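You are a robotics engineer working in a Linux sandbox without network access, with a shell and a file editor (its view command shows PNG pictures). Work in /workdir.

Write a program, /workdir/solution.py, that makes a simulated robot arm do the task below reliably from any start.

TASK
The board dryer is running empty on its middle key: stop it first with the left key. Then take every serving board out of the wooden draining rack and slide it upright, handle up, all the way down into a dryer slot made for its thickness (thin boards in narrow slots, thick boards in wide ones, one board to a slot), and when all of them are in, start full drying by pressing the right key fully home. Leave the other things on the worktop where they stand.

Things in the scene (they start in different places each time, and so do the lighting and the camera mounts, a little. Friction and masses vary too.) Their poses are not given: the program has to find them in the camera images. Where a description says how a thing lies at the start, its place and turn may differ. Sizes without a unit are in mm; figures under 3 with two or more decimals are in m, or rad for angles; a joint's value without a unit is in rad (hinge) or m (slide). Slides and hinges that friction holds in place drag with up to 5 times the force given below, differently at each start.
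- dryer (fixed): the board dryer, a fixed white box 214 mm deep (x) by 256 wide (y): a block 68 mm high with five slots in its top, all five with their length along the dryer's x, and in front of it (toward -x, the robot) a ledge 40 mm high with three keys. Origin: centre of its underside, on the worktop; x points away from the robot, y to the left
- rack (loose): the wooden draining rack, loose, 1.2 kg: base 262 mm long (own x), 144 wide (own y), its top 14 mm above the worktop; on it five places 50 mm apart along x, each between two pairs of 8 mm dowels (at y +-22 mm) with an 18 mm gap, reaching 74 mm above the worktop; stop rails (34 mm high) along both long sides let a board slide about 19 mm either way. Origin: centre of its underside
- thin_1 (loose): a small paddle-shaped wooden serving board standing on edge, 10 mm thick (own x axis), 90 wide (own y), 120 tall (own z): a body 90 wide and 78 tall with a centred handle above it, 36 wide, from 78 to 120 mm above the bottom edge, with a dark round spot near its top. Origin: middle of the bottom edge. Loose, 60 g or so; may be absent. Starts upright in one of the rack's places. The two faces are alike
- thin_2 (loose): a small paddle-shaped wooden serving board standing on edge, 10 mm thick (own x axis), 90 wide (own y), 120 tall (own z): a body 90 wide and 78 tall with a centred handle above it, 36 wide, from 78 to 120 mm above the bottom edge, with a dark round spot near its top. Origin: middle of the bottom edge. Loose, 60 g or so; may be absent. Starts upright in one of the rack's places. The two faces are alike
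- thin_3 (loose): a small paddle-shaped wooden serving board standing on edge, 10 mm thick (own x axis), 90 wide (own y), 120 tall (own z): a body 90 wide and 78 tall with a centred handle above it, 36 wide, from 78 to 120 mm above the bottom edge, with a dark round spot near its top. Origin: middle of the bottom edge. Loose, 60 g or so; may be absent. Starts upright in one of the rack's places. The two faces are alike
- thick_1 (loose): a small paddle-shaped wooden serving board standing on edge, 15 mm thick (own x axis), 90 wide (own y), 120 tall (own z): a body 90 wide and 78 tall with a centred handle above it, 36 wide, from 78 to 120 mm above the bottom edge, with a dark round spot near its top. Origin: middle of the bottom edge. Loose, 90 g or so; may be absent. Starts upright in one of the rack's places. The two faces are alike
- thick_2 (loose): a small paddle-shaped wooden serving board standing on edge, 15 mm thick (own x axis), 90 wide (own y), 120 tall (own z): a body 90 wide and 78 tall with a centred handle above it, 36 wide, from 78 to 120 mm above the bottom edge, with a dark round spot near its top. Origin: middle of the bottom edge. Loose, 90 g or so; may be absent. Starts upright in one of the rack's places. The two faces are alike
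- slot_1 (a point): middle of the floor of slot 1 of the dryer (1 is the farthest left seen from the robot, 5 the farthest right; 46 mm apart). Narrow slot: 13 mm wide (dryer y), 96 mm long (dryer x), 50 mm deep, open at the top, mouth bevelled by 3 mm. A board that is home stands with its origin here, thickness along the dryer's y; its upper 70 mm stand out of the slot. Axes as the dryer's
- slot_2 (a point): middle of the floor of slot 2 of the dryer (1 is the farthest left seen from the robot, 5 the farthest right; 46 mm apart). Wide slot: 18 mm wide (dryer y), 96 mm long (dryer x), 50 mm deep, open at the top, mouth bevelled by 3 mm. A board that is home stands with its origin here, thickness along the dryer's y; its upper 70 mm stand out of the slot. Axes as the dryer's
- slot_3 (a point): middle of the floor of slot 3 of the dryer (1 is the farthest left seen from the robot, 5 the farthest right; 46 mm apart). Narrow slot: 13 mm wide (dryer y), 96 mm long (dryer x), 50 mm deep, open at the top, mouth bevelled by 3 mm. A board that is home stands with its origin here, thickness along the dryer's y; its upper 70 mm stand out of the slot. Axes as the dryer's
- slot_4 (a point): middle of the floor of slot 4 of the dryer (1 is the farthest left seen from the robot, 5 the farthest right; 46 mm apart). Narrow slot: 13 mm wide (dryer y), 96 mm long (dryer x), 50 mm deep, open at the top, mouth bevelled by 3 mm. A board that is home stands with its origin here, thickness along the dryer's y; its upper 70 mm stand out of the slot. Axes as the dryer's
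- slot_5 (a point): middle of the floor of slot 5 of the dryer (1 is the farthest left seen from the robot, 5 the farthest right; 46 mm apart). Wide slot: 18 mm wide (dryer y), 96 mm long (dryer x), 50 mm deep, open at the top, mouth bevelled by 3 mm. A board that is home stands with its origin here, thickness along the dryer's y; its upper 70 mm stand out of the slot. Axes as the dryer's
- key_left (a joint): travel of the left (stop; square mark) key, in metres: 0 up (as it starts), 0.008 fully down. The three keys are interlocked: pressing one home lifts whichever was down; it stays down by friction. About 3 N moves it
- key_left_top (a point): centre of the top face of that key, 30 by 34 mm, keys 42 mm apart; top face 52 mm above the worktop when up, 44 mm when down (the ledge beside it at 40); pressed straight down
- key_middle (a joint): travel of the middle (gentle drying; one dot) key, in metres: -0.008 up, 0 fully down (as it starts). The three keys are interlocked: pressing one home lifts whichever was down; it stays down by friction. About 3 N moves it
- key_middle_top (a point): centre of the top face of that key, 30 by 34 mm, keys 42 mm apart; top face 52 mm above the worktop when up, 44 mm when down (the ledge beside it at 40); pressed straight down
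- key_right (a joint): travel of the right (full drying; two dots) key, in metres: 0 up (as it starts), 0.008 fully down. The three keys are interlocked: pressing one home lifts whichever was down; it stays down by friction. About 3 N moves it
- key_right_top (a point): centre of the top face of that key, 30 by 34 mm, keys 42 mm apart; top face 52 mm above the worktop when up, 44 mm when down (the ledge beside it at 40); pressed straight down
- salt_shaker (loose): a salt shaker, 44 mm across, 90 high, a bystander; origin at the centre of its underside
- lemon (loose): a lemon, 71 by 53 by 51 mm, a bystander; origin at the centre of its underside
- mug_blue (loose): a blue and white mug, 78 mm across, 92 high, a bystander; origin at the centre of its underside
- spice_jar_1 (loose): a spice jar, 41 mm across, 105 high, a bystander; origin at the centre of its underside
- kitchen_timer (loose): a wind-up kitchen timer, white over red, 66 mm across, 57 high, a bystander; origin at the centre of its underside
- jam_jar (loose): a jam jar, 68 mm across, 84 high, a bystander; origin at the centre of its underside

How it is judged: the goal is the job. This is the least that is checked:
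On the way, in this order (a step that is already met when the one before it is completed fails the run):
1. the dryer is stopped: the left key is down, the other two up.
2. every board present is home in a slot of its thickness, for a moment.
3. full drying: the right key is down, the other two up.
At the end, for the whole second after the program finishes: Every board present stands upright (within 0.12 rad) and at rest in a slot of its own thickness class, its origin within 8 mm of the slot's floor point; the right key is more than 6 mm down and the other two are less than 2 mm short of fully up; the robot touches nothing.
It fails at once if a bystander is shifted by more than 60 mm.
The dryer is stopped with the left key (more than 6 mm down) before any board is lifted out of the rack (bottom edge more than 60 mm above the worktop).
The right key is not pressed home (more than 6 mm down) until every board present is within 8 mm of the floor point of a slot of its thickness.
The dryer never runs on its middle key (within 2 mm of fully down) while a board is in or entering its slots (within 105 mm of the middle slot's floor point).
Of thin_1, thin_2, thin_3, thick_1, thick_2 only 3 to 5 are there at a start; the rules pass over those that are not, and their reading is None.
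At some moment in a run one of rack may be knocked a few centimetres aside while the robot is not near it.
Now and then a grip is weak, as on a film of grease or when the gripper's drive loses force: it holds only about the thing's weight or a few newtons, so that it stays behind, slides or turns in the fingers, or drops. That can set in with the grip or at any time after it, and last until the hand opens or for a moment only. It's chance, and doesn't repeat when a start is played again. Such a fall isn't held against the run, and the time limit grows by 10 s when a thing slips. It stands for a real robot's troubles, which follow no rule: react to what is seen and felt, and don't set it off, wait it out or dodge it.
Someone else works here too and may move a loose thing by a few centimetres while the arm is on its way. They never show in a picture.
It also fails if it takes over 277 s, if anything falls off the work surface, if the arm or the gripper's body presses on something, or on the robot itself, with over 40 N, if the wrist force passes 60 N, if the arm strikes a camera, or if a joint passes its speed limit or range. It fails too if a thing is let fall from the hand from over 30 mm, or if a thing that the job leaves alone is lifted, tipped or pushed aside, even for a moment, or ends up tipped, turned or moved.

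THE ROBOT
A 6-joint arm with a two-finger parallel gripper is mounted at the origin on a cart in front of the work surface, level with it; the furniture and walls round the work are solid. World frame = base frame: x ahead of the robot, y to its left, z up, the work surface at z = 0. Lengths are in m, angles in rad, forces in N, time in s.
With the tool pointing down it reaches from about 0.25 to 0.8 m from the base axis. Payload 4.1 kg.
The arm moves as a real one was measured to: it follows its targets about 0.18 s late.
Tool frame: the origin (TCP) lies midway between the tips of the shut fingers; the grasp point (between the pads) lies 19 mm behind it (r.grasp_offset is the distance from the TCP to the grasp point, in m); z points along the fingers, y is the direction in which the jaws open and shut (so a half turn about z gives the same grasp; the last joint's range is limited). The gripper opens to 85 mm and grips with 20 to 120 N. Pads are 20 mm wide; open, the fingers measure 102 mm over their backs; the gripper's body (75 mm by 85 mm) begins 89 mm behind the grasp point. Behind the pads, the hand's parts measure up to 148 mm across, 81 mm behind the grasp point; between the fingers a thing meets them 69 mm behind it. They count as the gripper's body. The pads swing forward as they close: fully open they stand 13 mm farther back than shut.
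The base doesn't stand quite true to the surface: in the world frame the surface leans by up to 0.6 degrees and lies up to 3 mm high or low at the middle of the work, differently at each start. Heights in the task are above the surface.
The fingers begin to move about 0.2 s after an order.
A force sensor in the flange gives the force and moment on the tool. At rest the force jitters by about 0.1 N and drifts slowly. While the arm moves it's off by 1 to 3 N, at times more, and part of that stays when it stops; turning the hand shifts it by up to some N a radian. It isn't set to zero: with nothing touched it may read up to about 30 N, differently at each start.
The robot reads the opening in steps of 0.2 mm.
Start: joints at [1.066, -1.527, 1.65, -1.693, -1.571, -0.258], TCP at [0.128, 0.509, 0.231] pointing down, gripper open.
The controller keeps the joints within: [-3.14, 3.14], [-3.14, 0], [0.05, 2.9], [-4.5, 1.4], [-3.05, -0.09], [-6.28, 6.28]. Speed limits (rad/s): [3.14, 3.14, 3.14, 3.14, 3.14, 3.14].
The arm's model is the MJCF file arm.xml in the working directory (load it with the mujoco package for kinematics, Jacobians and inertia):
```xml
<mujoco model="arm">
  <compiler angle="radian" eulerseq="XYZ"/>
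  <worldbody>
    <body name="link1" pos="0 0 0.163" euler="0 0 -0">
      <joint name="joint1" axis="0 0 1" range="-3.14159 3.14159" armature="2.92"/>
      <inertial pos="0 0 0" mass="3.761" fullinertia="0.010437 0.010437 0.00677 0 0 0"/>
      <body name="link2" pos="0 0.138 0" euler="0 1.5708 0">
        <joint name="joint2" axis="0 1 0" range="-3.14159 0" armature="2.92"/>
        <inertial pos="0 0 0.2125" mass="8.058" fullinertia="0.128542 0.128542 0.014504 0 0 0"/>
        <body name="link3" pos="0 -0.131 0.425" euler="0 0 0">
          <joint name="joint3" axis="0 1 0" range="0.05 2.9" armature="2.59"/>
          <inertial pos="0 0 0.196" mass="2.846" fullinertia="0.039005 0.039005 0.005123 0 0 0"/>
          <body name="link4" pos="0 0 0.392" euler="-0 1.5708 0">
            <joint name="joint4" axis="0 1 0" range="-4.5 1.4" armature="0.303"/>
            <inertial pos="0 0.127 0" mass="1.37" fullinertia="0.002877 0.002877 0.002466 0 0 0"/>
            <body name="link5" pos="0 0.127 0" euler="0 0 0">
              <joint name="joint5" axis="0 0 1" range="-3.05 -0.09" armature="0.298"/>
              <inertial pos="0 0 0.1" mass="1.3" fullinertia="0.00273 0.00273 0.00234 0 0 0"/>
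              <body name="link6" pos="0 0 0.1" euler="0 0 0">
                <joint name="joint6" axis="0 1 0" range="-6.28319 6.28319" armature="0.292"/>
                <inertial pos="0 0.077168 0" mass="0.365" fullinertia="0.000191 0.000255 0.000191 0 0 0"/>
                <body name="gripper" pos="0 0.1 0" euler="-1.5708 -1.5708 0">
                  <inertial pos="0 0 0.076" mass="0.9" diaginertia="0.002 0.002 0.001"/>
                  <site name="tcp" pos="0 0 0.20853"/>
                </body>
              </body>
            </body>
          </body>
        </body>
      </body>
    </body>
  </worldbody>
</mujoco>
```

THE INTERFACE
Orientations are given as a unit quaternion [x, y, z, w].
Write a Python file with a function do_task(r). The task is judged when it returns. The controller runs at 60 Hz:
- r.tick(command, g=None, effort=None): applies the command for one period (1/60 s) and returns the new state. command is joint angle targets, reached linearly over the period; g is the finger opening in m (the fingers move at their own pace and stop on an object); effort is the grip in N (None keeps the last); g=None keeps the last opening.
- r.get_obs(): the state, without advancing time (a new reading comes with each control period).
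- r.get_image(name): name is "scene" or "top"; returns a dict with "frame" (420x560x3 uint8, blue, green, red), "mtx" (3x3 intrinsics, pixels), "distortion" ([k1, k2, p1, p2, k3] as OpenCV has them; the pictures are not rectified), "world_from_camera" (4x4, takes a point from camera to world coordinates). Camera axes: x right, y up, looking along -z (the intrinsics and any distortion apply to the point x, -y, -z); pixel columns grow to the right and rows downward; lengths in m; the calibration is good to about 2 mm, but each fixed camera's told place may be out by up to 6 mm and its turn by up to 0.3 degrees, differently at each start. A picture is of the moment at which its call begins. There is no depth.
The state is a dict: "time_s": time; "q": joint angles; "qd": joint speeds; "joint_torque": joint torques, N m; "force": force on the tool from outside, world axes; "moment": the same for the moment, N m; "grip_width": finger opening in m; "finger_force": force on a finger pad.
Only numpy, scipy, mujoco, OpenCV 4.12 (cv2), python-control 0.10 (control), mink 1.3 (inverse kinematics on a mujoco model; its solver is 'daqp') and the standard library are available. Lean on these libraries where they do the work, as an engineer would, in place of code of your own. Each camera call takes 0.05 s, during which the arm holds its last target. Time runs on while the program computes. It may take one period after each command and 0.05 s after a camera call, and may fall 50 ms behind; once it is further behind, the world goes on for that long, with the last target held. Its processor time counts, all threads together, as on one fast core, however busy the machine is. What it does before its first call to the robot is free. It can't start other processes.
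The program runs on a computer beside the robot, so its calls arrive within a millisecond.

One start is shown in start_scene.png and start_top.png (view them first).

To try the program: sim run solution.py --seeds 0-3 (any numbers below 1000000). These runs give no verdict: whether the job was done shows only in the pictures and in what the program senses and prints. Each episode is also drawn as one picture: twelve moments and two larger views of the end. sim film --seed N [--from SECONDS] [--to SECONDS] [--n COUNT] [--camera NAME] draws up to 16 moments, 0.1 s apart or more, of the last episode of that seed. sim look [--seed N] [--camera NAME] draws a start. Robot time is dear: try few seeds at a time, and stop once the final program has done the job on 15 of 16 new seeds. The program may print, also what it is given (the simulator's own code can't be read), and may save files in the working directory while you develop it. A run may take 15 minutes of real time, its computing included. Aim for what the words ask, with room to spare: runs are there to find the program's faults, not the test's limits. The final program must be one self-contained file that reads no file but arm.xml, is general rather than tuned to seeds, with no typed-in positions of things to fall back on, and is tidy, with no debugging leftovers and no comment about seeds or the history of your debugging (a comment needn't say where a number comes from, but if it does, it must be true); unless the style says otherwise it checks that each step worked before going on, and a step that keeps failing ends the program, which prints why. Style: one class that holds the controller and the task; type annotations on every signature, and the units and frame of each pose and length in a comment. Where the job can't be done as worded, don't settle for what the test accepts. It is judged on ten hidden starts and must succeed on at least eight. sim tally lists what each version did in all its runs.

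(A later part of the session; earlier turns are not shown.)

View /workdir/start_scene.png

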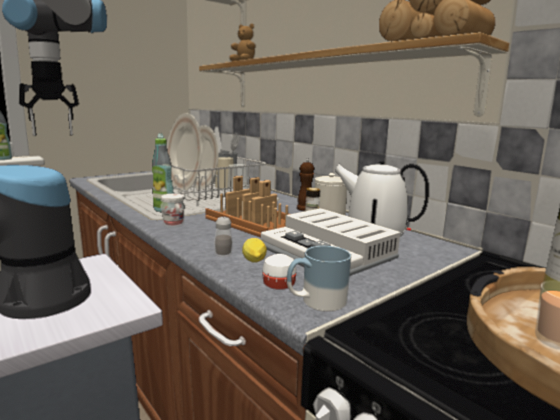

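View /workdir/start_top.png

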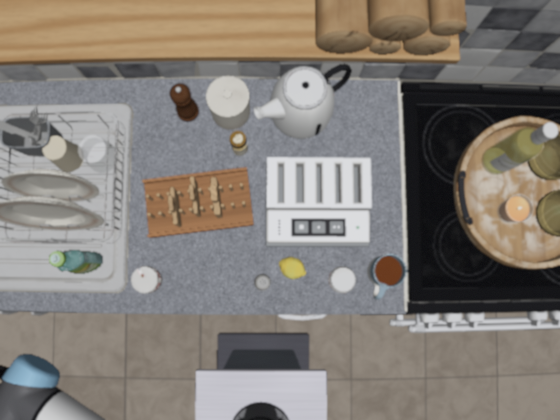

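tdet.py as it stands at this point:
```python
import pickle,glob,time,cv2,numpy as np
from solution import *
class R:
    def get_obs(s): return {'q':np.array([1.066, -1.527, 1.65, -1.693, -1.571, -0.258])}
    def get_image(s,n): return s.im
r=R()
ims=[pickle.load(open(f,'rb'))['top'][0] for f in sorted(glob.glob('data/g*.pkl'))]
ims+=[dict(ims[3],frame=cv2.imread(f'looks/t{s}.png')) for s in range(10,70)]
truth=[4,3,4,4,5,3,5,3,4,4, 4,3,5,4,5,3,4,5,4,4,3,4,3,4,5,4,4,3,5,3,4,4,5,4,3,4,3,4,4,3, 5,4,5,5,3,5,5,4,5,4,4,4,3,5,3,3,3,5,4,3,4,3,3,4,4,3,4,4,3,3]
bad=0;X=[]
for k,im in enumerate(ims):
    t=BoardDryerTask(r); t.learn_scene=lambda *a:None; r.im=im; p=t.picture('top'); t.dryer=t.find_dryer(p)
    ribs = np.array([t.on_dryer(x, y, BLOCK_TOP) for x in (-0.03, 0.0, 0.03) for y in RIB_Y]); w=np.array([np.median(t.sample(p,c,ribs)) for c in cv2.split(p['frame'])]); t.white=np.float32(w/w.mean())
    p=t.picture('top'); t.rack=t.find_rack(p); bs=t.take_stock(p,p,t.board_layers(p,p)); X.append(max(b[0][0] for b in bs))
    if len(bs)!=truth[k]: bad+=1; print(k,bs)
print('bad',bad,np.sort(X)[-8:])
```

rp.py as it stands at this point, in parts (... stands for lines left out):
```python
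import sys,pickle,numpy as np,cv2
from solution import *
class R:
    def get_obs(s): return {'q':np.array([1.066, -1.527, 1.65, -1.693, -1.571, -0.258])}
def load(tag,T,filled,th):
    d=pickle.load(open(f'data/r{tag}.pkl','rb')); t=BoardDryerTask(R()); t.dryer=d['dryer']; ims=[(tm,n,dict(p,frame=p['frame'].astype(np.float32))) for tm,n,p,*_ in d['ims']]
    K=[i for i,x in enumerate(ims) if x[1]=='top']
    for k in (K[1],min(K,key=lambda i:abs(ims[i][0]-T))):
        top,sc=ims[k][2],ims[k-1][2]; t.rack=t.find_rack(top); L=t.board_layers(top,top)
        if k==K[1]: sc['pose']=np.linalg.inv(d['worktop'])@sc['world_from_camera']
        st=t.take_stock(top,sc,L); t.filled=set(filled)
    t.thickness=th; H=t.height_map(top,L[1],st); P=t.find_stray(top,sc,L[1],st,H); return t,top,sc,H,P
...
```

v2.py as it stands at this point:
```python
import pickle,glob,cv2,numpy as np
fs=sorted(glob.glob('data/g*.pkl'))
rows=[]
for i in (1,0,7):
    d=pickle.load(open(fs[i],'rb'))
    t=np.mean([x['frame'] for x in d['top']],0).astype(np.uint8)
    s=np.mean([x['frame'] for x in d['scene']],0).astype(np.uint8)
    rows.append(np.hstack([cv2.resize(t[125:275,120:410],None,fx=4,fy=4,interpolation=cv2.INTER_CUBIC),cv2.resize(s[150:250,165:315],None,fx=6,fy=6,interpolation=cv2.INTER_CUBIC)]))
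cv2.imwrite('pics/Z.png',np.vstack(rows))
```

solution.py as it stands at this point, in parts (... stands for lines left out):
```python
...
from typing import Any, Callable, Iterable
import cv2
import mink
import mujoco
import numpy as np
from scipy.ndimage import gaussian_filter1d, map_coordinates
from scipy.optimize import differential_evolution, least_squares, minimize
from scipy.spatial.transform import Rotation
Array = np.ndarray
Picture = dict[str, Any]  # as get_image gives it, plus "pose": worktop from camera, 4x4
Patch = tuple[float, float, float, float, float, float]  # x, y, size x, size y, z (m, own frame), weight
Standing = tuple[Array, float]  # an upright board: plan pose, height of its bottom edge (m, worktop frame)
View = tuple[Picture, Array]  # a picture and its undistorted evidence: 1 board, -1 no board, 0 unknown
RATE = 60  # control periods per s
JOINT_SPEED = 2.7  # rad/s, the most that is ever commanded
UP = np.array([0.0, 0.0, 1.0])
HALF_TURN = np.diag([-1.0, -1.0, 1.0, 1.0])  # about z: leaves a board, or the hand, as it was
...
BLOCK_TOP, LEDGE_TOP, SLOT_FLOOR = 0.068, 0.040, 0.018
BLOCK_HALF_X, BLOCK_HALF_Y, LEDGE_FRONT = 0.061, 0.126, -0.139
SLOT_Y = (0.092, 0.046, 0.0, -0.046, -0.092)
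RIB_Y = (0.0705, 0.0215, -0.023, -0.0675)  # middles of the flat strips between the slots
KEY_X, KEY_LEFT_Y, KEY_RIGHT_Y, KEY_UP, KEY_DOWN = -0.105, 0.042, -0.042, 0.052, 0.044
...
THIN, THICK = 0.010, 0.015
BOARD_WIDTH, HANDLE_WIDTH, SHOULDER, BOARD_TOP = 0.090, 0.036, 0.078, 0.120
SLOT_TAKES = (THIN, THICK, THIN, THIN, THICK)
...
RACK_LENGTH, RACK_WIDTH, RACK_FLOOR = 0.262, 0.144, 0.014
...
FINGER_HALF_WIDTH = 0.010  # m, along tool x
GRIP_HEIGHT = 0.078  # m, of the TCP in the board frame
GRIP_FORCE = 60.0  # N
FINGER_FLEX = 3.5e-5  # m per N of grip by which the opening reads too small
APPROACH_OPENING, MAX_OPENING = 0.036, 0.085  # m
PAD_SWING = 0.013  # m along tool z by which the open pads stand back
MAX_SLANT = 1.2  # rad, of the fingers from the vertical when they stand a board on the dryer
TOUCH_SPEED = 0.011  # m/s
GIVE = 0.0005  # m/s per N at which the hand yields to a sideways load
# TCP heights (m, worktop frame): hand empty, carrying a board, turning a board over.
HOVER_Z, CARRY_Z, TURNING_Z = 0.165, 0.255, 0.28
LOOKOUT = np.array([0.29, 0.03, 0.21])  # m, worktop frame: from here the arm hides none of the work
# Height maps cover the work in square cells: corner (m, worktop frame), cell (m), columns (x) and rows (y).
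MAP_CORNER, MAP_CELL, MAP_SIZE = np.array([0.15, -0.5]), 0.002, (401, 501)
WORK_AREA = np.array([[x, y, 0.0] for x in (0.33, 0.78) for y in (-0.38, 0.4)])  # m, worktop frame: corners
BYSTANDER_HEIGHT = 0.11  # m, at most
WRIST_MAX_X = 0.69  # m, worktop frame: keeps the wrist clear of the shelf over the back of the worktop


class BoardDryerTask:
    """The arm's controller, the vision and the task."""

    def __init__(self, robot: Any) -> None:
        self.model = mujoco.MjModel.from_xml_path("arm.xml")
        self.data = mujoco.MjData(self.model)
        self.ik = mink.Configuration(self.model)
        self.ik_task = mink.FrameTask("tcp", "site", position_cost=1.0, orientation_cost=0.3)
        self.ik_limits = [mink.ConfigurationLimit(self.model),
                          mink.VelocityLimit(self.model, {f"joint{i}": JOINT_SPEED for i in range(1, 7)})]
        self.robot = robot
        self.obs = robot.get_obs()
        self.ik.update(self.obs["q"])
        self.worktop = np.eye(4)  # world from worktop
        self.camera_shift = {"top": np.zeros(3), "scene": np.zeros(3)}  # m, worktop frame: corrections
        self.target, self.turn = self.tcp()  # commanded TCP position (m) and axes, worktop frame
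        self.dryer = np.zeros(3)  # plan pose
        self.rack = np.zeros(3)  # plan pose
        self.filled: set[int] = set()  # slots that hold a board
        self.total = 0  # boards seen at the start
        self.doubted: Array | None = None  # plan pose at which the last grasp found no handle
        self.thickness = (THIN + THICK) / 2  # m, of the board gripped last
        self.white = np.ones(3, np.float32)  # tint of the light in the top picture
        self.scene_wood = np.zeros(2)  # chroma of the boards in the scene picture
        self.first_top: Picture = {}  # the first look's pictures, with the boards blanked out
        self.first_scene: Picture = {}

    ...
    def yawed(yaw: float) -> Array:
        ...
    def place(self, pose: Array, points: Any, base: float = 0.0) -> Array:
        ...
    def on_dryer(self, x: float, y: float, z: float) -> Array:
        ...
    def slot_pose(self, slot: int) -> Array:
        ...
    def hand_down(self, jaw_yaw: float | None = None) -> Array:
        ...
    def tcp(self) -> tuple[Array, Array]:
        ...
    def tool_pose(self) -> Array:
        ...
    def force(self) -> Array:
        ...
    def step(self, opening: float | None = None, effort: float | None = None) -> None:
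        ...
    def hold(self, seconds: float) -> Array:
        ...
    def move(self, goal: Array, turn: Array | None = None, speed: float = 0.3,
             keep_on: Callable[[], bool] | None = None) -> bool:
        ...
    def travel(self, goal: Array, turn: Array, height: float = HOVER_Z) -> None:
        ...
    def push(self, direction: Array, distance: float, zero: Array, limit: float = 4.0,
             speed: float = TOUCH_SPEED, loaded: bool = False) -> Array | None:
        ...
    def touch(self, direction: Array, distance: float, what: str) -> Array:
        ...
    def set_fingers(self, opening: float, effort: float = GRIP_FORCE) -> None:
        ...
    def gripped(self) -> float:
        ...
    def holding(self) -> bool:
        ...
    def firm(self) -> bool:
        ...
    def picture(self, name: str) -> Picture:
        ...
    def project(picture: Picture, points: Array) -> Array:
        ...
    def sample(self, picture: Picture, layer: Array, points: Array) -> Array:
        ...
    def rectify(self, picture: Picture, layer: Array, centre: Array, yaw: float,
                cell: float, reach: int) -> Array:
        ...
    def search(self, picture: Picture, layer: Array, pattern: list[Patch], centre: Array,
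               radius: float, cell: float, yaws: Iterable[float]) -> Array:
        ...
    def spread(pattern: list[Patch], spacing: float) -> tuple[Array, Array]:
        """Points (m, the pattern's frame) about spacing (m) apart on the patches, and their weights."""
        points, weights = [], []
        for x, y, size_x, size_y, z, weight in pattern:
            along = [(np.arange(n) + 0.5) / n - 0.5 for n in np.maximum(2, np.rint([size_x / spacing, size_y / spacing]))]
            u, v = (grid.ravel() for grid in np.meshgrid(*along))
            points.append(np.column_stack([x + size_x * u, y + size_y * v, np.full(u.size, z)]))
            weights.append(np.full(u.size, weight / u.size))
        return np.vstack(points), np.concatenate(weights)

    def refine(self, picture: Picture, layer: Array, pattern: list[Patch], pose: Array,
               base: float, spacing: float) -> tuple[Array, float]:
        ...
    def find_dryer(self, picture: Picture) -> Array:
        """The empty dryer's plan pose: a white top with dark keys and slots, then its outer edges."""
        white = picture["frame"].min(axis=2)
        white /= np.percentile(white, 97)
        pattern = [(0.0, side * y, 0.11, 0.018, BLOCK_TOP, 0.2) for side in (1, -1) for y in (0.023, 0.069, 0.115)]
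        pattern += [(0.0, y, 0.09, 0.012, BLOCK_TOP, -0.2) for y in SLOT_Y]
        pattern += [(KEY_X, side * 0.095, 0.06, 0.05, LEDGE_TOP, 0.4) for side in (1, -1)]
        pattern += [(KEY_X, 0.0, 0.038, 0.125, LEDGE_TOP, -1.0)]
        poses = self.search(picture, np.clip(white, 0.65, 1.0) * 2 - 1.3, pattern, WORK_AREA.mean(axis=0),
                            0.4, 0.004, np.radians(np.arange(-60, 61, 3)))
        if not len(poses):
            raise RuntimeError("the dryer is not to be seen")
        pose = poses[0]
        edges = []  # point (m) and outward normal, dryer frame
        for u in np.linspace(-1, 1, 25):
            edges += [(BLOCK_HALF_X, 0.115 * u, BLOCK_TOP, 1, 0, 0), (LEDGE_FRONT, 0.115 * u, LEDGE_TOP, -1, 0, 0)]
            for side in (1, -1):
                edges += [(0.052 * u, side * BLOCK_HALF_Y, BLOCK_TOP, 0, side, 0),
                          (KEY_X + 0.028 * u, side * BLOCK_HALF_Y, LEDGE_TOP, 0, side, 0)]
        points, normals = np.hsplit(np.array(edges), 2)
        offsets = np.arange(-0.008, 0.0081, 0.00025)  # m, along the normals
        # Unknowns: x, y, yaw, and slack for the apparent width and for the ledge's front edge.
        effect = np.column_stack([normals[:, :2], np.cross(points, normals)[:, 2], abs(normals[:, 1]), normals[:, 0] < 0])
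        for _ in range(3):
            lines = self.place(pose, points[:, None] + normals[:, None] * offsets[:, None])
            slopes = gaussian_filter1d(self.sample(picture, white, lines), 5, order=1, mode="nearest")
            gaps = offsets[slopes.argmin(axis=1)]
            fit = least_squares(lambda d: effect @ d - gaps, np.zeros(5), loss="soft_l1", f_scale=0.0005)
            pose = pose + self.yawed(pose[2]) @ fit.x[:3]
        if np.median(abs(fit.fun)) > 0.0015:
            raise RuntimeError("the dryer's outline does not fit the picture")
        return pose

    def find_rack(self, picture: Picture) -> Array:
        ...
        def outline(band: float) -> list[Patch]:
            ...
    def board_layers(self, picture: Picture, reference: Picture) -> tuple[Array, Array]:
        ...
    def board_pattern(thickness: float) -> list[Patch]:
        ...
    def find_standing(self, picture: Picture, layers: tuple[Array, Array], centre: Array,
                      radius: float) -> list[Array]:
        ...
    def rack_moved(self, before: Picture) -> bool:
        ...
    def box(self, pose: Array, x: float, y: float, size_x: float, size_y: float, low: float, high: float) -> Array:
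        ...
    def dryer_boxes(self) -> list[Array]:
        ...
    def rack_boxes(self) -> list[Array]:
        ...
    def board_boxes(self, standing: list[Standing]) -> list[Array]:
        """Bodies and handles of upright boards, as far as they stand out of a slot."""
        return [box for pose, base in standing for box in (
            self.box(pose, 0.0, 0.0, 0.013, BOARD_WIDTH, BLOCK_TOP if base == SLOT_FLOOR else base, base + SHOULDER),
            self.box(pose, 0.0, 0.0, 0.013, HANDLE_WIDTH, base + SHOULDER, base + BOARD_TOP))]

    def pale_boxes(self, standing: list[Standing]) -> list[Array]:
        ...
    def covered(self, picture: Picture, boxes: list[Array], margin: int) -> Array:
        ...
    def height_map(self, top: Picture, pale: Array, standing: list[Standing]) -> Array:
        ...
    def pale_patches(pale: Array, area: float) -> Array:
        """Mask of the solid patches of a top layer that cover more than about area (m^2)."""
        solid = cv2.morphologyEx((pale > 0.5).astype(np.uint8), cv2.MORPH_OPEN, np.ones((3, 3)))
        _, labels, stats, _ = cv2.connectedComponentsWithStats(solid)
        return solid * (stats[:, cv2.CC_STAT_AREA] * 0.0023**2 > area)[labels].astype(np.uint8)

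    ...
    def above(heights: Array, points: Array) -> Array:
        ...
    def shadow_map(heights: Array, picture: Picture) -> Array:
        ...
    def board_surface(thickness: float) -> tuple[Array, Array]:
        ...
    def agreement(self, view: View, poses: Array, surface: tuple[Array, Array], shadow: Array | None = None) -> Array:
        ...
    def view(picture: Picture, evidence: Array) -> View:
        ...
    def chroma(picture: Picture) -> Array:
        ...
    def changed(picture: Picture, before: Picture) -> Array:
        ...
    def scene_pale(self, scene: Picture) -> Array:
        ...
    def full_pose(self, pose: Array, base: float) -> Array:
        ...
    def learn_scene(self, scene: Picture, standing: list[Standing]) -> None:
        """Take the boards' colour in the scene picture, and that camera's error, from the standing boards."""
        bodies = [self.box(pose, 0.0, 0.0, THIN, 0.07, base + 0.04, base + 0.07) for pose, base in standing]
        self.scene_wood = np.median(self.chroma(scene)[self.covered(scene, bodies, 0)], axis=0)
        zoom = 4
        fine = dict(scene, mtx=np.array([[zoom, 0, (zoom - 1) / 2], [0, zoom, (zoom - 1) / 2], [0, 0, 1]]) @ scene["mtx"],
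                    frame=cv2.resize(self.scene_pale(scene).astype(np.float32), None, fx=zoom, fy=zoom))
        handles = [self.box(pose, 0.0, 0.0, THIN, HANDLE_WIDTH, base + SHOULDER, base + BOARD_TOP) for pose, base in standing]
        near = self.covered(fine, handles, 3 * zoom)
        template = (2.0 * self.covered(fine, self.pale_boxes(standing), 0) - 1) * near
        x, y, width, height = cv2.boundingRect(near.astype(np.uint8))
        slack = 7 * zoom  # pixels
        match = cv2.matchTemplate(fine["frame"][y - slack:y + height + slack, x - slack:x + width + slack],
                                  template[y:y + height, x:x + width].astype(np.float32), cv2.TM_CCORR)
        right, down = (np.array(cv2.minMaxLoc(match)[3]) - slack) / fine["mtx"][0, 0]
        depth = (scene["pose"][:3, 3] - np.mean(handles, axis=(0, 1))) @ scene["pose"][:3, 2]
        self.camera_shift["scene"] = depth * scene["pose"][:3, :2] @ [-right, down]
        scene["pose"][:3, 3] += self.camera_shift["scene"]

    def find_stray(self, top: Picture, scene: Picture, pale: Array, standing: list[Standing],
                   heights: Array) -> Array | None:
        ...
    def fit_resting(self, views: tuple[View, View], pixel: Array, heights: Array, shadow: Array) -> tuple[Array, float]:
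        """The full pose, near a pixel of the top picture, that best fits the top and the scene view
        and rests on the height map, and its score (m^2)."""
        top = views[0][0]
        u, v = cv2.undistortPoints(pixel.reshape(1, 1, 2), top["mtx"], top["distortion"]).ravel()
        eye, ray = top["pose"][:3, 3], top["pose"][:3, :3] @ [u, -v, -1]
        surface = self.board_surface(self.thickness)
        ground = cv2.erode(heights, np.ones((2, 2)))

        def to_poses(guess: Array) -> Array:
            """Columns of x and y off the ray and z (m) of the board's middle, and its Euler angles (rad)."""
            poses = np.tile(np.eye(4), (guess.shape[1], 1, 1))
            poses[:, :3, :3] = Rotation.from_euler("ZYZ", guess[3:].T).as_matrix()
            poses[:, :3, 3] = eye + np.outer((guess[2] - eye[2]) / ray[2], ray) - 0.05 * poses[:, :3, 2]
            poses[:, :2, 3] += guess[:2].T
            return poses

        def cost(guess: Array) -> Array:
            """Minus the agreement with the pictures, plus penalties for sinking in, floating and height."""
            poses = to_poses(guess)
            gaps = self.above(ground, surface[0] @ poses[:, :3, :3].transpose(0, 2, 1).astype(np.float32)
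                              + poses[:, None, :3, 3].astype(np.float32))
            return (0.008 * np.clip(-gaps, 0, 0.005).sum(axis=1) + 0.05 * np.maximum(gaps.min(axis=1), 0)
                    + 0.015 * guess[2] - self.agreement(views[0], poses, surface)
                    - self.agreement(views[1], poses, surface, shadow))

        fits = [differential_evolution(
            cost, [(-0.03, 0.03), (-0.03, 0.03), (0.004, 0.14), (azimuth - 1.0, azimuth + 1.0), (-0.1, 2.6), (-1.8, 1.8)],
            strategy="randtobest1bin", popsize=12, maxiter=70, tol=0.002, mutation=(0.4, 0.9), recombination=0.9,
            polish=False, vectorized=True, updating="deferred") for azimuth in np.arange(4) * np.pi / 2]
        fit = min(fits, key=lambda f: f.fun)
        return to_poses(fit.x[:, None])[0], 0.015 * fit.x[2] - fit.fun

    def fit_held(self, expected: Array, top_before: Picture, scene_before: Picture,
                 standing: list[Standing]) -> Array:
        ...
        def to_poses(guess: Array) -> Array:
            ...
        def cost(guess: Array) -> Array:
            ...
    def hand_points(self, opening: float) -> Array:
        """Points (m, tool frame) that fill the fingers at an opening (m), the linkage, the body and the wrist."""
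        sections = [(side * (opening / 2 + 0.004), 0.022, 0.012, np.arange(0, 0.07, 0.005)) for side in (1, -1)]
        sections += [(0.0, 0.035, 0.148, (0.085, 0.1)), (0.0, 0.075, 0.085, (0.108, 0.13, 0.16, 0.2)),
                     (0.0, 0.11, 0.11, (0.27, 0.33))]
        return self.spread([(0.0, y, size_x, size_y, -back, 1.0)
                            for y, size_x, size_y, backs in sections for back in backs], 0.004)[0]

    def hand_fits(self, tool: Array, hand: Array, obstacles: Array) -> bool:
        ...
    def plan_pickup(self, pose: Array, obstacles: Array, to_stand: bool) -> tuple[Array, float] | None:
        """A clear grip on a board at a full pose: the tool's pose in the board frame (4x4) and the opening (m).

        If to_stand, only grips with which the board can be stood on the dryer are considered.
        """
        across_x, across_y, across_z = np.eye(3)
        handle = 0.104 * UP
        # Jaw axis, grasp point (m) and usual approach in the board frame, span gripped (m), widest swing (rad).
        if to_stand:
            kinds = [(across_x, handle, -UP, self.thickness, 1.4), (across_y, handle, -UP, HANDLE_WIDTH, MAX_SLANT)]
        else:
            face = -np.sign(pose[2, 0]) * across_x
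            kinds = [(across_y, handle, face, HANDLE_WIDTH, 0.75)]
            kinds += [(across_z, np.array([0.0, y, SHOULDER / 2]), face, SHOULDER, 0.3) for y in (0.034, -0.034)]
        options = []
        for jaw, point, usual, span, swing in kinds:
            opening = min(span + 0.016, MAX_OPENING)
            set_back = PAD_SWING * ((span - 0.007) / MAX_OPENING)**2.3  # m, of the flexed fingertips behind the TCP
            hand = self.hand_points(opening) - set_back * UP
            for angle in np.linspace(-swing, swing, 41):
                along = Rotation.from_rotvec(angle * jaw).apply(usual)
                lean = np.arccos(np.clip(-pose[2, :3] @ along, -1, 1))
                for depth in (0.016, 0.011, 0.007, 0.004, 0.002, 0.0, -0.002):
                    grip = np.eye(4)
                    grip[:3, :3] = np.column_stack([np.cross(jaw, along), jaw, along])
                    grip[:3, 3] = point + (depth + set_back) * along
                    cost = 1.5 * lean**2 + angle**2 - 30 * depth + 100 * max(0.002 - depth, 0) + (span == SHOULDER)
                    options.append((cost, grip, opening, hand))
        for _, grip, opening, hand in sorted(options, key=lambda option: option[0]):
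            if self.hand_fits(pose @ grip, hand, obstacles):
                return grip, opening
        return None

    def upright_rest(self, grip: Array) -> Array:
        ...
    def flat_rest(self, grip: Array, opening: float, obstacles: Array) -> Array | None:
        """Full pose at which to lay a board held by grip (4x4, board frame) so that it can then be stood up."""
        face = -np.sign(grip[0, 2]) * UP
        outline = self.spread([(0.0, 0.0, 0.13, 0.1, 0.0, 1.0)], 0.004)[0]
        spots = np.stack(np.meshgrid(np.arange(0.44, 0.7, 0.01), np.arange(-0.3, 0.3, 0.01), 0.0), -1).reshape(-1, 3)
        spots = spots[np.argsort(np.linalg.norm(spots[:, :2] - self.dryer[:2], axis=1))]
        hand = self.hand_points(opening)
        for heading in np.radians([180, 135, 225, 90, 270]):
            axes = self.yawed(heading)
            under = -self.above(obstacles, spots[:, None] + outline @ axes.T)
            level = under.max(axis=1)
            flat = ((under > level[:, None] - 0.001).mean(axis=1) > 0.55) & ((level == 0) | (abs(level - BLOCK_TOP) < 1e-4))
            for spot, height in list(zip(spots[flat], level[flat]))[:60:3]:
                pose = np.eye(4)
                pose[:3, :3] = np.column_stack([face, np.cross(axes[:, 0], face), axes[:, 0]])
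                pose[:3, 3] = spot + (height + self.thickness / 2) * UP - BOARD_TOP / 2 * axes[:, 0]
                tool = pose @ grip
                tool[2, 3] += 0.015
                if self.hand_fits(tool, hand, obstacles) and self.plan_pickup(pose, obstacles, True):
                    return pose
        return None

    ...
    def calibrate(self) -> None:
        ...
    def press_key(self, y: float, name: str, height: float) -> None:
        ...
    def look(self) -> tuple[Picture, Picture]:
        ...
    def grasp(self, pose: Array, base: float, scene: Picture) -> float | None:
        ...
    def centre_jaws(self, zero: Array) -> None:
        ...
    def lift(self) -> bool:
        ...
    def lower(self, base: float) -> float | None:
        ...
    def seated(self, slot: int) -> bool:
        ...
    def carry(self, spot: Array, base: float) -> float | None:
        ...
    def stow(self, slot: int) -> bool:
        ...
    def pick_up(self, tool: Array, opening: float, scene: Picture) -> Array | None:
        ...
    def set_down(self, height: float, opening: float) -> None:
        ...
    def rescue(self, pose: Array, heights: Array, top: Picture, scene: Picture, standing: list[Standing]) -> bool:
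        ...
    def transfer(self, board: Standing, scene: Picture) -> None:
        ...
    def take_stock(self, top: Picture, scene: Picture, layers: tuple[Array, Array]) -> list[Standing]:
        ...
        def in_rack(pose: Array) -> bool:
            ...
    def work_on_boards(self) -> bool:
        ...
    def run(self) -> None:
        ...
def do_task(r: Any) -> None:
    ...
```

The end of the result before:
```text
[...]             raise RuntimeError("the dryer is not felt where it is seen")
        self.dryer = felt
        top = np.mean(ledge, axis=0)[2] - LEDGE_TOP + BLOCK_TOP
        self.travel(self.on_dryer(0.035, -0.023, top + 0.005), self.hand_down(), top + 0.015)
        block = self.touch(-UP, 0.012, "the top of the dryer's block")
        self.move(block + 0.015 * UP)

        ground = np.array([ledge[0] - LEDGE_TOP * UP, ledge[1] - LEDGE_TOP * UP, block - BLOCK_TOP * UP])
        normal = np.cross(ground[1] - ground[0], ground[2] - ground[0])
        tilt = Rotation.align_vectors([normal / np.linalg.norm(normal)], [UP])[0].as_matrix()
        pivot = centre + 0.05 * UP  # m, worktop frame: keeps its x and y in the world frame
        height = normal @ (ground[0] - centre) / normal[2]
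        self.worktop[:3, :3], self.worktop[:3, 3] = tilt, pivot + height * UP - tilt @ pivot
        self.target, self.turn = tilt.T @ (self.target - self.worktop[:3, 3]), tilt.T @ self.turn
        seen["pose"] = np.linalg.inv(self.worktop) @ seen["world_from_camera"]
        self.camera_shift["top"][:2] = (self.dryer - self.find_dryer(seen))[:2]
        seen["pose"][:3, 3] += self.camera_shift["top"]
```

```bash
cd /workdir; python - <<'E'
s=open('solution.py').read()
def rep(a,b,n=1):
    global s
    assert s.count(a)==n,(s.count(a),a)
    s=s.replace(a,b)
rep('''            along = [(np.arange(n) + 0.5) / n - 0.5 for n in np.maximum(2, np.rint([size_x / spacing, size_y / spacing]))]
''','''            counts = np.maximum(2, np.rint([size_x / spacing, size_y / spacing]))
            along = [(np.arange(n) + 0.5) / n - 0.5 for n in counts]
''')
rep('''np.cross(points, normals)[:, 2], abs(''','''np.cross(points, normals)[:, 2],
                                  abs(''')
rep('''        fine = dict(scene, mtx=np.array([[zoom, 0, (zoom - 1) / 2], [0, zoom, (zoom - 1) / 2], [0, 0, 1]]) @ scene["mtx"],
''','''        enlarge = np.array([[zoom, 0, (zoom - 1) / 2], [0, zoom, (zoom - 1) / 2], [0, 0, 1]])
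        fine = dict(scene, mtx=enlarge @ scene["mtx"],
''')
rep("base + BOARD_TOP) for pose, base in standing]","base + BOARD_TOP)\n                   for pose, base in standing]")
rep('''            cost, [(-0.03, 0.03), (-0.03, 0.03), (0.004, 0.14), (azimuth''','''            cost, [(-0.03, 0.03)] * 2 + [(0.004, 0.14), (azimuth''')
rep('''            flat = ((under > level[:, None] - 0.001).mean(axis=1) > 0.55) & ((level == 0) | (abs(level - BLOCK_TOP) < 1e-4))
''','''            flat = (under > level[:, None] - 0.001).mean(axis=1) > 0.55
            flat &= (level == 0) | (abs(level - BLOCK_TOP) < 1e-4)
''')
rep('''        outline = self.spread([(0.0, 0.0, 0.13, 0.1, 0.0, 1.0)], 0.004)[0]
''','''        outline = self.spread([(0.0, 0.0, 0.13, 0.1, 0.0, 1.0)], 0.004)[0]  # m, round the lying board's middle
        # Places to try (m, worktop frame), those nearest the dryer first.
''')
rep('''        handle = 0.104 * UP
''','''        handle = 0.104 * UP  # m, board frame
''')
rep('''        sections = [(side * (opening''','''        # Cross-sections (m): y, size in x and y, and their distances behind the TCP.
        sections = [(side * (opening''')
rep("return solid * (stats[:, cv2.CC_STAT_AREA] * 0.0023**2 > area)","return solid * (stats[:, cv2.CC_STAT_AREA] * TOP_PIXEL**2 > area)")
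rep('''BYSTANDER_HEIGHT =''','''TOP_PIXEL = 0.0023  # m on the work that a pixel of the top picture spans, roughly
BYSTANDER_HEIGHT =''')
rep('''        """Paint''','',0)
rep('''        self.worktop = np.eye(4)  # world from worktop''','''        self.worktop = np.eye(4)  # world from worktop (m)''')
open('solution.py','w').write(s)
E
awk 'length>120{print FILENAME": "FNR" "length}' solution.py; python tdet.py
cat >> x.py <<'E'
_k=Dev.press_key
def pk(s,y,n,h):
    _k(s,y,n,h)
    if n=='right':
        for yy in (.042,0,-.042):
            s.travel(s.on_dryer(KEY_X,yy,.056),s.hand_down(),.06); c=s.push(-UP,.014,s.hold(.6),2.,.004); print('key',yy,None if c is None else round(c[2]*1e3,1))
Dev.press_key=pk
E
(sed 's/+ (span == SHOULDER)/- 3*(span == SHOULDER)/' solution.py; cat hooks.py x.py; echo "NDROP=1;FIRST=0;SHARE=(.75,.8)"; cat stage.py) > dev.py; sim run dev.py --seeds 22 | grep -v 'press_key\|lift () -> True'
```

```text
bad 0 [0.66224012 0.66505046 0.66551172 0.66639311 0.67028489 0.67340318
 0.67349131 0.693952  ]
seed 22: ran (163.47 s, 4.95 s of it while the program computed)
  peaks (forces smoothed over 0.04 s; joint_speed as a share of its limit): {'wrist_N': 29.0, 'joint_speed': 0.8}
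  printed:
    37.3 grasp ([580.6, 113.7, -142.6] 0.0140 D) -> 0.0100
    STAGED DROP at 0.77
    Laying a board where it can be stood up.
    Standing a board on the dryer.
    96.5 grasp ([603.9, -234.6, 1577.4] 0.0680 D) -> 0.0100
    102.9 lower (0.0180) -> None
    The board slipped in the fingers on its way.
    109.5 seated (3) -> True
    117.4 grasp ([531.8, 127.2, -139.9] 0.0140 D) -> 0.0150
    125.3 lower (0.0180) -> 0.0000
    134.1 grasp ([431.8, 133.5, -143.1] 0.0140 D) -> 0.0100
    142.1 lower (0.0180) -> -0.0001
    key 0.042 52.0
    key 0 50.3
    key -0.042 45.6
    Done: 3 boards are home and the right key is down.
    tag 6030_1678 dryer [603.0, -167.8, 46.7] shift ([0.3, 4.5, 0.0] [3.6, -0.9, 6.5]) tilt [1.9, 3.5, 1000.0] [-0.1, -0.2, -0.3] {2, 3, 4}
      WEAK t 96.64 z 146 ff [62, 20, 18, 18, 18, 18, 18, 18, 18, 18, 18, 18, 18, 18, 18] lost after []
seed 22 drawn, picture: /workdir/pics/film_36_22.png
1 run
```

```bash
cd /workdir; python - <<'E'
import pickle,numpy as np
l=pickle.load(open('data/r6030_1678.pkl','rb'))['log']; l=l[(l[:,0]>146)&(l[:,6]<.0565)]
for r in l[::7]: print(f'{r[0]:.2f} y {r[5]*1e3:.0f} z {r[6]*1e3:.2f} F {r[9]-l[10,9]:.1f}')
E
```

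```text
147.77 y -215 z 56.45 F 0.3
147.88 y -215 z 56.13 F -0.3
148.00 y -215 z 55.94 F 0.0
148.12 y -215 z 55.47 F -0.0
148.23 y -215 z 54.84 F 0.0
148.35 y -215 z 54.15 F 0.5
148.47 y -215 z 53.45 F 0.1
148.58 y -215 z 52.76 F 0.1
148.70 y -215 z 52.06 F 3.5
148.82 y -215 z 51.57 F 5.2
148.93 y -215 z 50.88 F 5.2
149.05 y -215 z 50.18 F 5.1
149.17 y -215 z 49.49 F 5.2
149.28 y -215 z 48.78 F 5.3
149.40 y -215 z 48.08 F 5.2
149.52 y -215 z 47.38 F 5.3
149.63 y -215 z 46.68 F 5.7
149.75 y -215 z 45.98 F 5.3
149.87 y -215 z 45.28 F 5.2
149.98 y -215 z 44.62 F 5.6
150.10 y -215 z 44.28 F 5.6
150.22 y -215 z 44.18 F 5.9
150.33 y -215 z 44.15 F 6.1
150.45 y -215 z 45.27 F 0.7
150.57 y -215 z 50.87 F 0.3
150.68 y -215 z 55.86 F 1.3
151.87 y -131 z 56.20 F 0.4
151.98 y -131 z 56.06 F 0.5
152.10 y -131 z 56.02 F 0.3
152.22 y -131 z 56.00 F 0.5
152.33 y -131 z 55.83 F 0.6
152.45 y -131 z 55.46 F 0.4
152.57 y -131 z 55.03 F 0.5
152.68 y -131 z 54.57 F 0.8
152.80 y -131 z 54.10 F 0.7
152.92 y -131 z 53.63 F 0.3
153.03 y -131 z 53.17 F 0.2
153.15 y -131 z 52.70 F 0.3
153.27 y -131 z 52.24 F 0.6
153.38 y -131 z 51.96 F 4.0
153.50 y -131 z 52.25 F -0.3
153.62 y -131 z 54.81 F -0.2
154.65 y -173 z 56.23 F 0.1
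154.77 y -173 z 56.06 F 0.4
154.88 y -173 z 56.02 F 0.4
155.00 y -173 z 56.00 F 0.2
155.12 y -173 z 55.87 F -0.0
155.23 y -173 z 55.52 F 0.3
155.35 y -173 z 55.09 F 0.4
155.47 y -173 z 54.63 F 0.4
155.58 y -173 z 54.18 F 0.3
155.70 y -173 z 53.70 F 0.1
155.82 y -173 z 53.24 F 0.2
155.93 y -173 z 52.77 F 0.4
156.05 y -173 z 52.30 F 0.7
156.17 y -173 z 51.84 F 0.9
156.28 y -173 z 51.37 F 1.1
156.40 y -173 z 50.91 F 0.7
156.52 y -173 z 50.43 F 0.7
156.63 y -173 z 50.28 F 2.6
156.75 y -173 z 50.63 F 0.4
156.87 y -173 z 54.01 F -0.6
157.88 y -215 z 56.29 F 0.2
158.00 y -215 z 56.07 F 0.1
158.12 y -215 z 56.02 F 0.4
158.23 y -215 z 56.01 F 0.5
158.35 y -215 z 55.91 F 0.6
158.47 y -215 z 55.58 F 0.5
158.58 y -215 z 55.15 F 0.4
158.70 y -215 z 54.70 F 0.1
158.82 y -215 z 54.24 F 0.0
158.93 y -215 z 53.77 F 0.2
159.05 y -215 z 53.31 F 0.5
159.17 y -215 z 52.83 F 1.1
159.28 y -215 z 52.36 F 0.9
159.40 y -215 z 51.91 F 0.8
159.52 y -215 z 51.44 F 1.0
159.63 y -215 z 50.97 F 0.9
159.75 y -215 z 50.50 F 0.7
159.87 y -215 z 50.04 F 1.1
159.98 y -215 z 49.57 F 0.6
160.10 y -215 z 49.10 F 0.7
160.22 y -215 z 48.64 F 0.6
160.33 y -215 z 48.17 F 0.5
160.45 y -215 z 47.71 F 0.8
160.57 y -215 z 47.24 F 1.1
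160.68 y -215 z 46.77 F 0.3
160.80 y -215 z 46.30 F 0.7
160.92 y -215 z 45.83 F 1.0
161.03 y -215 z 45.45 F 2.7
161.15 y -215 z 45.70 F 0.5
161.27 y -215 z 47.03 F -0.5
161.38 y -214 z 56.37 F -1.9
```

```bash
cd /workdir; cat > x.py <<'E'
def meas(s,w):
    o=[]
    for yy in (.042,0,-.042):
        s.travel(s.on_dryer(KEY_X,yy,.054),s.hand_down(),.058); c=s.push(-UP,.012,s.hold(.5),1.8,.006); o.append(None if c is None else round(float(c[2]*1e3),1))
    print(round(s.obs['time_s']),w,o)
def hard(s,y):
    s.travel(s.on_dryer(KEY_X,y,.054),s.hand_down(),.058); z=s.hold(.5); L=[]
    for i in range(400):
        f=(s.force()-z)[2]; s.target=s.target-UP*np.clip((22-f)*.0003,-.006,.006 if s.target[2]>.0445 else .002)/60; s.step()
        if i%12==0: L.append((round(float(s.tcp()[0][2]*1e3),1),round(float(f))))
        if f>18: s.n=getattr(s,'n',0)+1
        if getattr(s,'n',0)>45: break
    s.n=0; print(L); s.move(s.on_dryer(KEY_X,y,.056))
def run(s):
    s.calibrate(); s.press_key(KEY_LEFT_Y,'left',.08); meas(s,'left'); s.move(s.target+.015*UP); s.hold(8); meas(s,'later')
    s.press_key(KEY_RIGHT_Y,'right',.06); meas(s,'right'); hard(s,KEY_RIGHT_Y); meas(s,'hard right'); s.move(s.target+.015*UP)
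Dev.run=run
E
cat solution.py hooks.py x.py > dev.py; sim run dev.py --seeds 22,1 | grep -v 'press_key'
```

```text
seed 22: ran (77.51 s, 0.56 s of it while the program computed)
  peaks (forces smoothed over 0.04 s; joint_speed as a share of its limit): {'wrist_N': 24.43, 'joint_speed': 0.69}
  printed:
    37 left [44.5, 50.4, 52.1]
    53 later [44.7, 50.3, 52.1]
    64 right [52.1, 50.3, 45.9]
    [(54.0, 0), (53.6, 0), (52.5, 1), (51.3, 0), (50.2, 0), (49.0, 0), (47.8, 1), (46.6, 0), (45.4, 3), (44.6, 6), (44.2, 6), (44.0, 11), (43.9, 18), (43.8, 22), (43.8, 23), (43.8, 22)]
    76 hard right [52.1, 50.5, 45.4]
    tag 6030_1678 dryer [603.0, -167.8, 46.7] shift ([0.3, 4.5, 0.0] [0.0, 0.0, 0.0]) tilt [1.9, 3.5, 1000.0] [-0.1, -0.2, -0.3] set()
seed 1: ran (77.63 s, 0.59 s of it while the program computed)
  peaks (forces smoothed over 0.04 s; joint_speed as a share of its limit): {'wrist_N': 25.95, 'joint_speed': 0.69}; upsets: ['rack knocked at 39.3 s']
  printed:
    37 left [44.8, 50.2, 52.0]
    53 later [45.1, 50.1, 52.0]
    64 right [52.1, 50.1, 45.9]
    [(54.0, 0), (53.6, 0), (52.5, 0), (51.4, 0), (50.2, 0), (48.9, -1), (47.8, 0), (46.5, 0), (45.5, 3), (44.6, 4), (44.2, 5), (43.9, 9), (43.8, 15), (43.7, 21), (43.7, 23), (43.7, 22), (43.7, 22)]
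    76 hard right [52.1, 50.4, 45.7]
    tag 6102_1268 dryer [610.2, -126.8, 135.1] shift ([3.0, -7.0, 0.0] [0.0, 0.0, 0.0]) tilt [6.4, 1.6, 1000.0] [-0.3, -0.1, 3.2] set()
seed 1 drawn, picture: /workdir/pics/film_38_1.png
seed 22 drawn, picture: /workdir/pics/film_38_22.png
2 run
```

```bash
cd /workdir; python - <<'E'
import pickle,numpy as np,cv2
im=np.full((1400,2000,3),255,np.uint8)
for k,tag in enumerate(('6030_1678','6102_1268')):
    l=pickle.load(open(f'data/r{tag}.pkl','rb'))['log']; l=l[l[:,0]>24]; X=(l[:,0]-24)*37; f=l[:,9]-np.median(l[:,9]); o=700*k
    for z in range(44,57): cv2.line(im,(0,o+20+(56-z)*26),(2000,o+20+(56-z)*26),(220,220,220) if z%4 else (150,150,150)); cv2.putText(im,str(z),(0,o+20+(56-z)*26),0,.4,(0,0,0))
    for F in range(0,9): cv2.line(im,(0,o+650-F*32),(2000,o+650-F*32),(220,220,220))
    cv2.polylines(im,[np.c_[X,o+20+(56-np.minimum(l[:,6]*1e3,56.5))*26].astype(np.int32)],False,(255,0,0)); cv2.polylines(im,[np.c_[X,o+650-f.clip(-1.4,9)*32].astype(np.int32)],False,(0,0,255))
cv2.imwrite('pics/Z.png',im)
E
```

View /workdir/pics/Z.png

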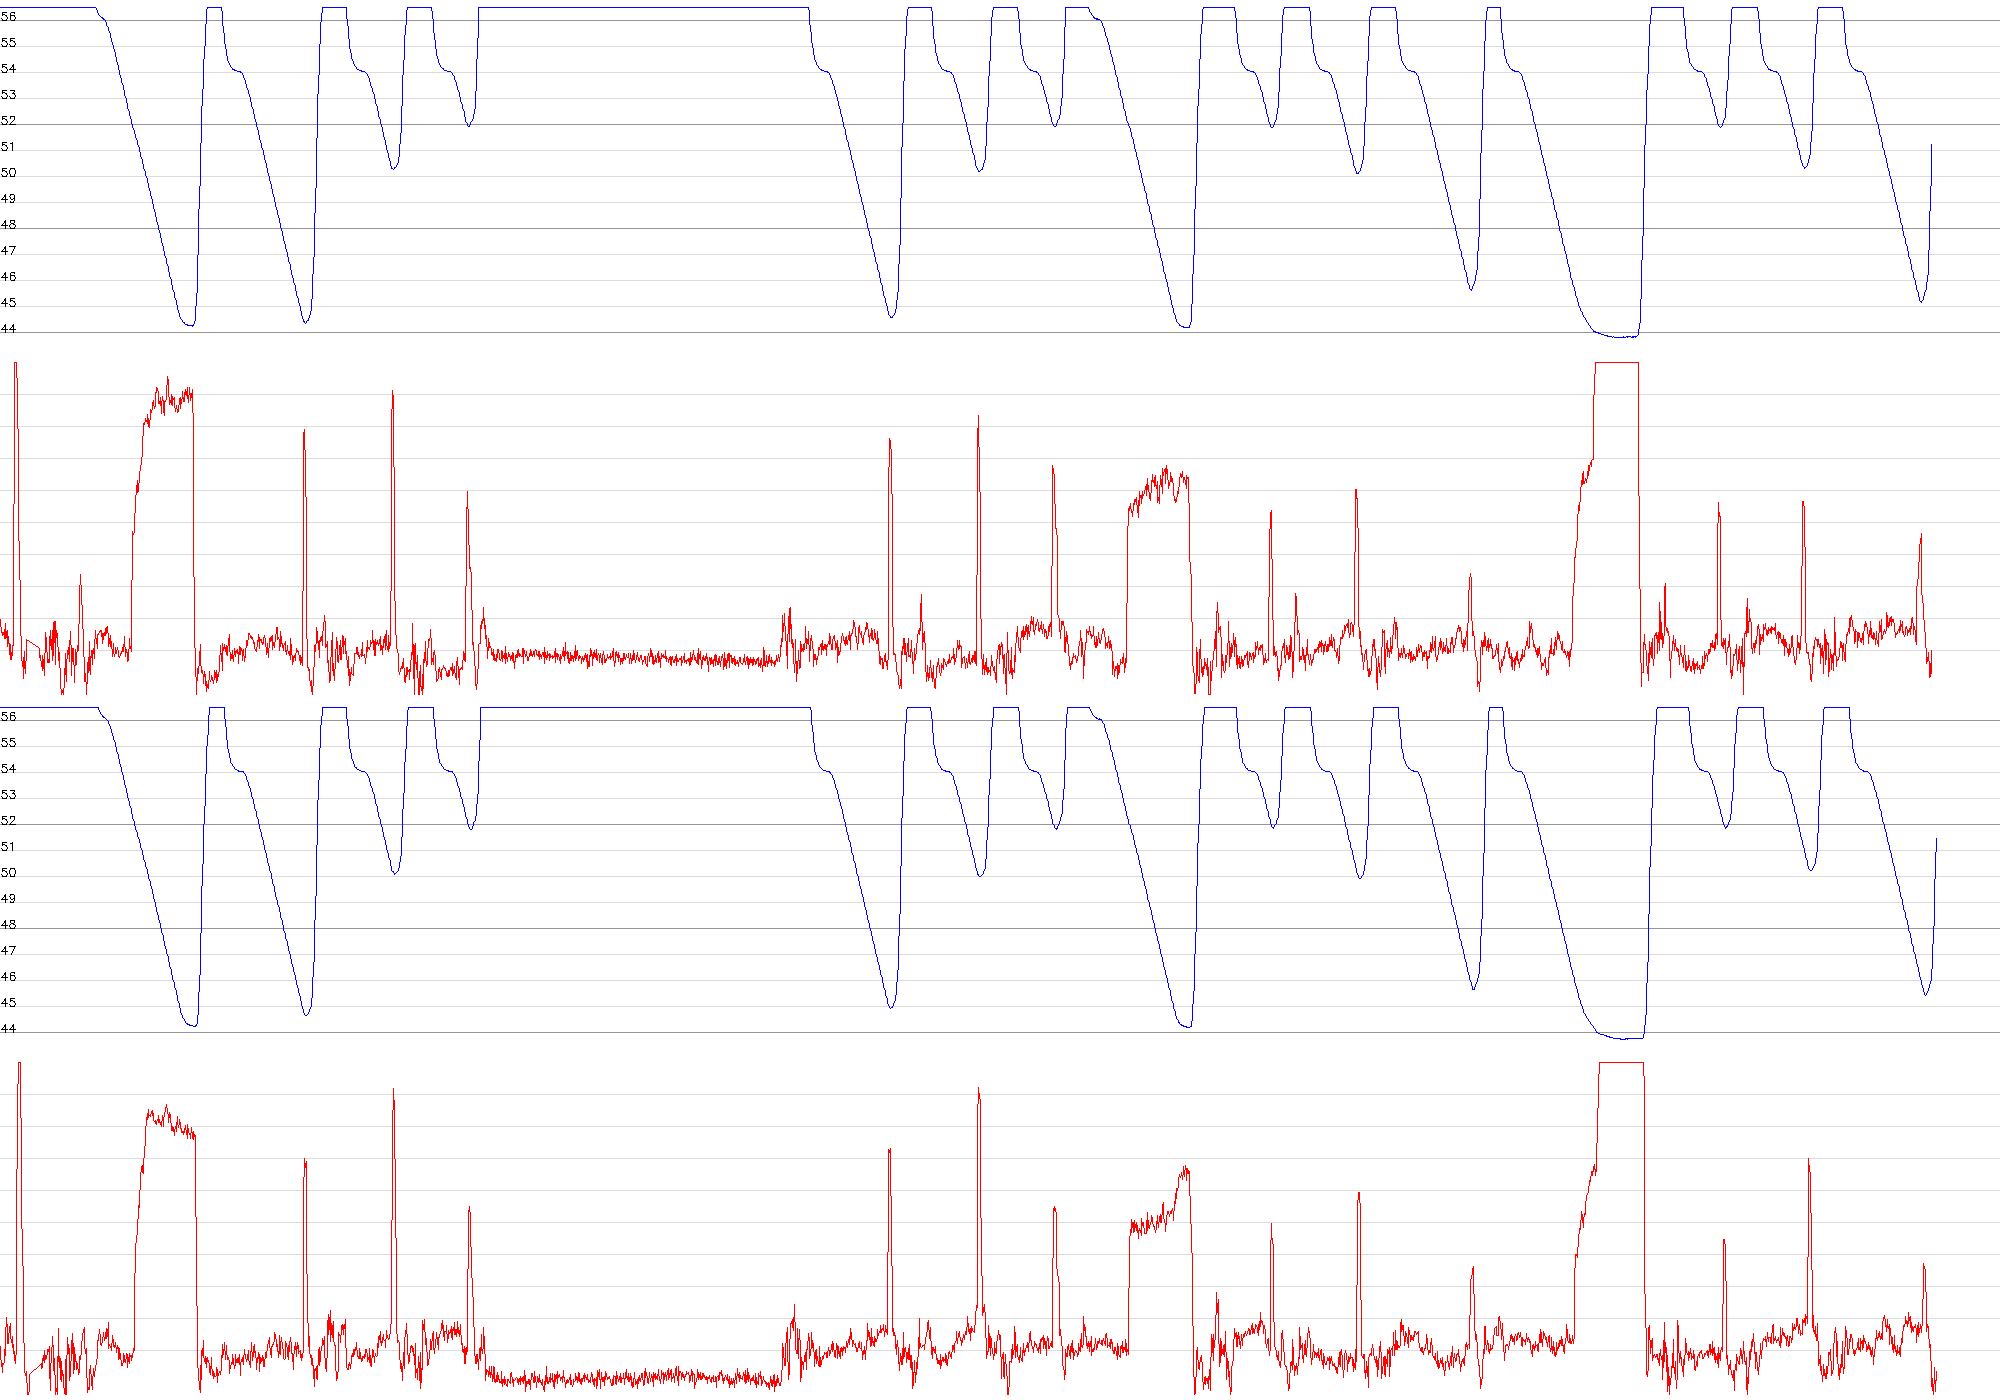

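```bash
cd /workdir; python - <<'E'
import pickle,numpy as np,glob
np.set_printoptions(linewidth=200,suppress=True)
Z=np.array([51.7,51.3,51,50.5,50,49,48,47,46,45.5,45,44.5]); print(' '*22,Z)
for f in sorted(glob.glob('data/r*.pkl')):
    d=pickle.load(open(f,'rb')); l=d['log']; D=d['dryer']; c,s=np.cos(D[2]),np.sin(D[2]); dx,dy=l[:,4]-D[0],l[:,5]-D[1]; x,y=c*dx+s*dy,-s*dx+c*dy
    for n,ky in(('L',.042),('R',-.042)):
        k=np.nonzero((abs(x+.105)<.002)&(abs(y-ky)<.002)&(l[:,6]<.0555))[0]
        if len(k)==0: continue
        k=k[:np.argmax(np.r_[np.diff(k),9]>1)+1]; m=l[k]; m=m[:m[:,6].argmin()+1]
        if m[-1,6]>.045: continue
        F=m[:,9]-m[m[:,6]>.053,9].mean(); print(f[6:15],n,round(m[-1,6]*1e3,2),np.interp(Z,m[::-1,6]*1e3,F[::-1]).round(1))
E
```

```text
                       [51.7 51.3 51.  50.5 50.  49.  48.  47.  46.  45.5 45.  44.5]
5903_1604 L 44.13 [1.9 3.1 3.8 5.  4.8 5.1 5.  5.4 5.  4.9 5.  5.1]
5903_1604 R 44.09 [2.4 2.7 2.9 2.5 2.2 2.3 2.  2.4 1.9 2.2 2.4 3. ]
5929_1785 L 44.03 [1.7 3.  2.7 2.3 2.  2.5 2.8 2.8 2.7 3.  3.1 2.8]
5929_1785 R 44.04 [3.2 3.  3.1 3.1 2.9 3.  2.9 2.7 3.3 3.4 3.5 3.2]
6030_1678 L 44.23 [4.1 5.1 5.4 6.6 7.2 7.6 7.8 7.7 7.7 7.9 7.5 7.7]
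6032_1270 L 44.05 [2.8 3.8 3.3 2.9 3.1 3.  3.1 3.6 3.3 3.2 3.4 3. ]
6032_1270 R 44.08 [2.1 3.4 4.1 4.3 3.7 3.2 4.1 3.  3.4 3.7 3.6 3.7]
6032_1271 L 44.05 [3.2 3.5 3.6 3.  2.8 3.1 2.9 3.6 3.5 3.3 3.  3.3]
6074_2178 L 44.26 [4.5 5.4 6.1 6.9 8.  8.2 8.  7.5 7.7 7.5 7.9 7.8]
6075_2178 L 44.26 [4.7 6.  7.  7.9 7.8 7.7 7.6 8.  7.6 8.  8.1 8.2]
6102_1268 L 44.21 [3.7 4.9 5.8 6.8 7.5 7.3 7.2 7.7 7.1 7.  7.3 6.9]
6118_1642 L 44.12 [3.2 4.4 5.3 5.3 5.4 5.1 5.2 5.9 5.3 5.3 5.4 5.2]
6118_1642 R 44.1 [3.2 3.  3.  3.3 3.5 3.5 3.  3.6 3.6 3.3 3.3 3.5]
6153_1387 L 44.1 [3.4 4.8 4.4 4.4 5.  4.7 4.5 4.9 4.8 5.2 4.8 4.9]
6153_1387 R 44.11 [3.6 3.7 4.4 5.  4.9 4.5 4.6 4.5 4.9 4.9 5.  4.4]
6159_1724 L 44.06 [2.2 3.1 3.3 2.5 2.2 2.  2.  1.8 1.9 1.9 1.8 1.8]
6159_1724 R 44.02 [2.  1.8 1.4 1.3 1.5 2.  2.2 1.9 1.5 1.6 1.4 1.1]
6186_1448 L 44.17 [3.5 4.7 5.5 6.1 6.3 5.5 5.8 5.8 6.  5.7 5.6 4.8]
6196_992. L 44.15 [2.9 4.1 4.8 5.4 5.5 5.3 5.3 5.6 5.7 5.7 5.8 5.5]
6196_992. R 44.1 [3.9 3.8 3.5 3.2 3.4 3.6 3.8 3.7 3.8 4.2 4.5 4.5]
6246_1424 L 44.25 [4.8 6.1 6.4 7.2 6.8 7.8 7.3 7.  7.8 7.8 7.8 7.4]
6246_1424 R 44.16 [4.4 5.  4.8 4.8 5.4 5.6 4.8 5.  5.9 5.4 5.9 5.4]
6275_1589 L 44.22 [5.3 6.3 6.9 7.4 7.5 7.2 6.9 6.4 6.7 7.4 6.8 7. ]
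6275_1589 R 44.17 [4.3 4.1 3.8 5.  5.5 5.6 5.1 4.6 4.5 4.7 4.9 4.8]
6280_1401 L 44.16 [3.3 4.5 5.3 6.  5.5 5.6 5.9 5.6 5.7 5.9 5.7 5.6]
6280_1401 R 44.1 [3.7 3.2 3.9 3.8 4.  3.8 3.7 3.6 3.4 3.6 3.6 3.5]
6283_1618 L 44.25 [4.4 5.2 5.5 6.9 6.8 7.2 7.1 6.7 6.9 7.1 6.9 7.6]
6283_1618 R 44.18 [5.  4.8 4.8 4.9 5.6 6.  5.6 5.7 5.8 6.1 5.8 5.1]
```

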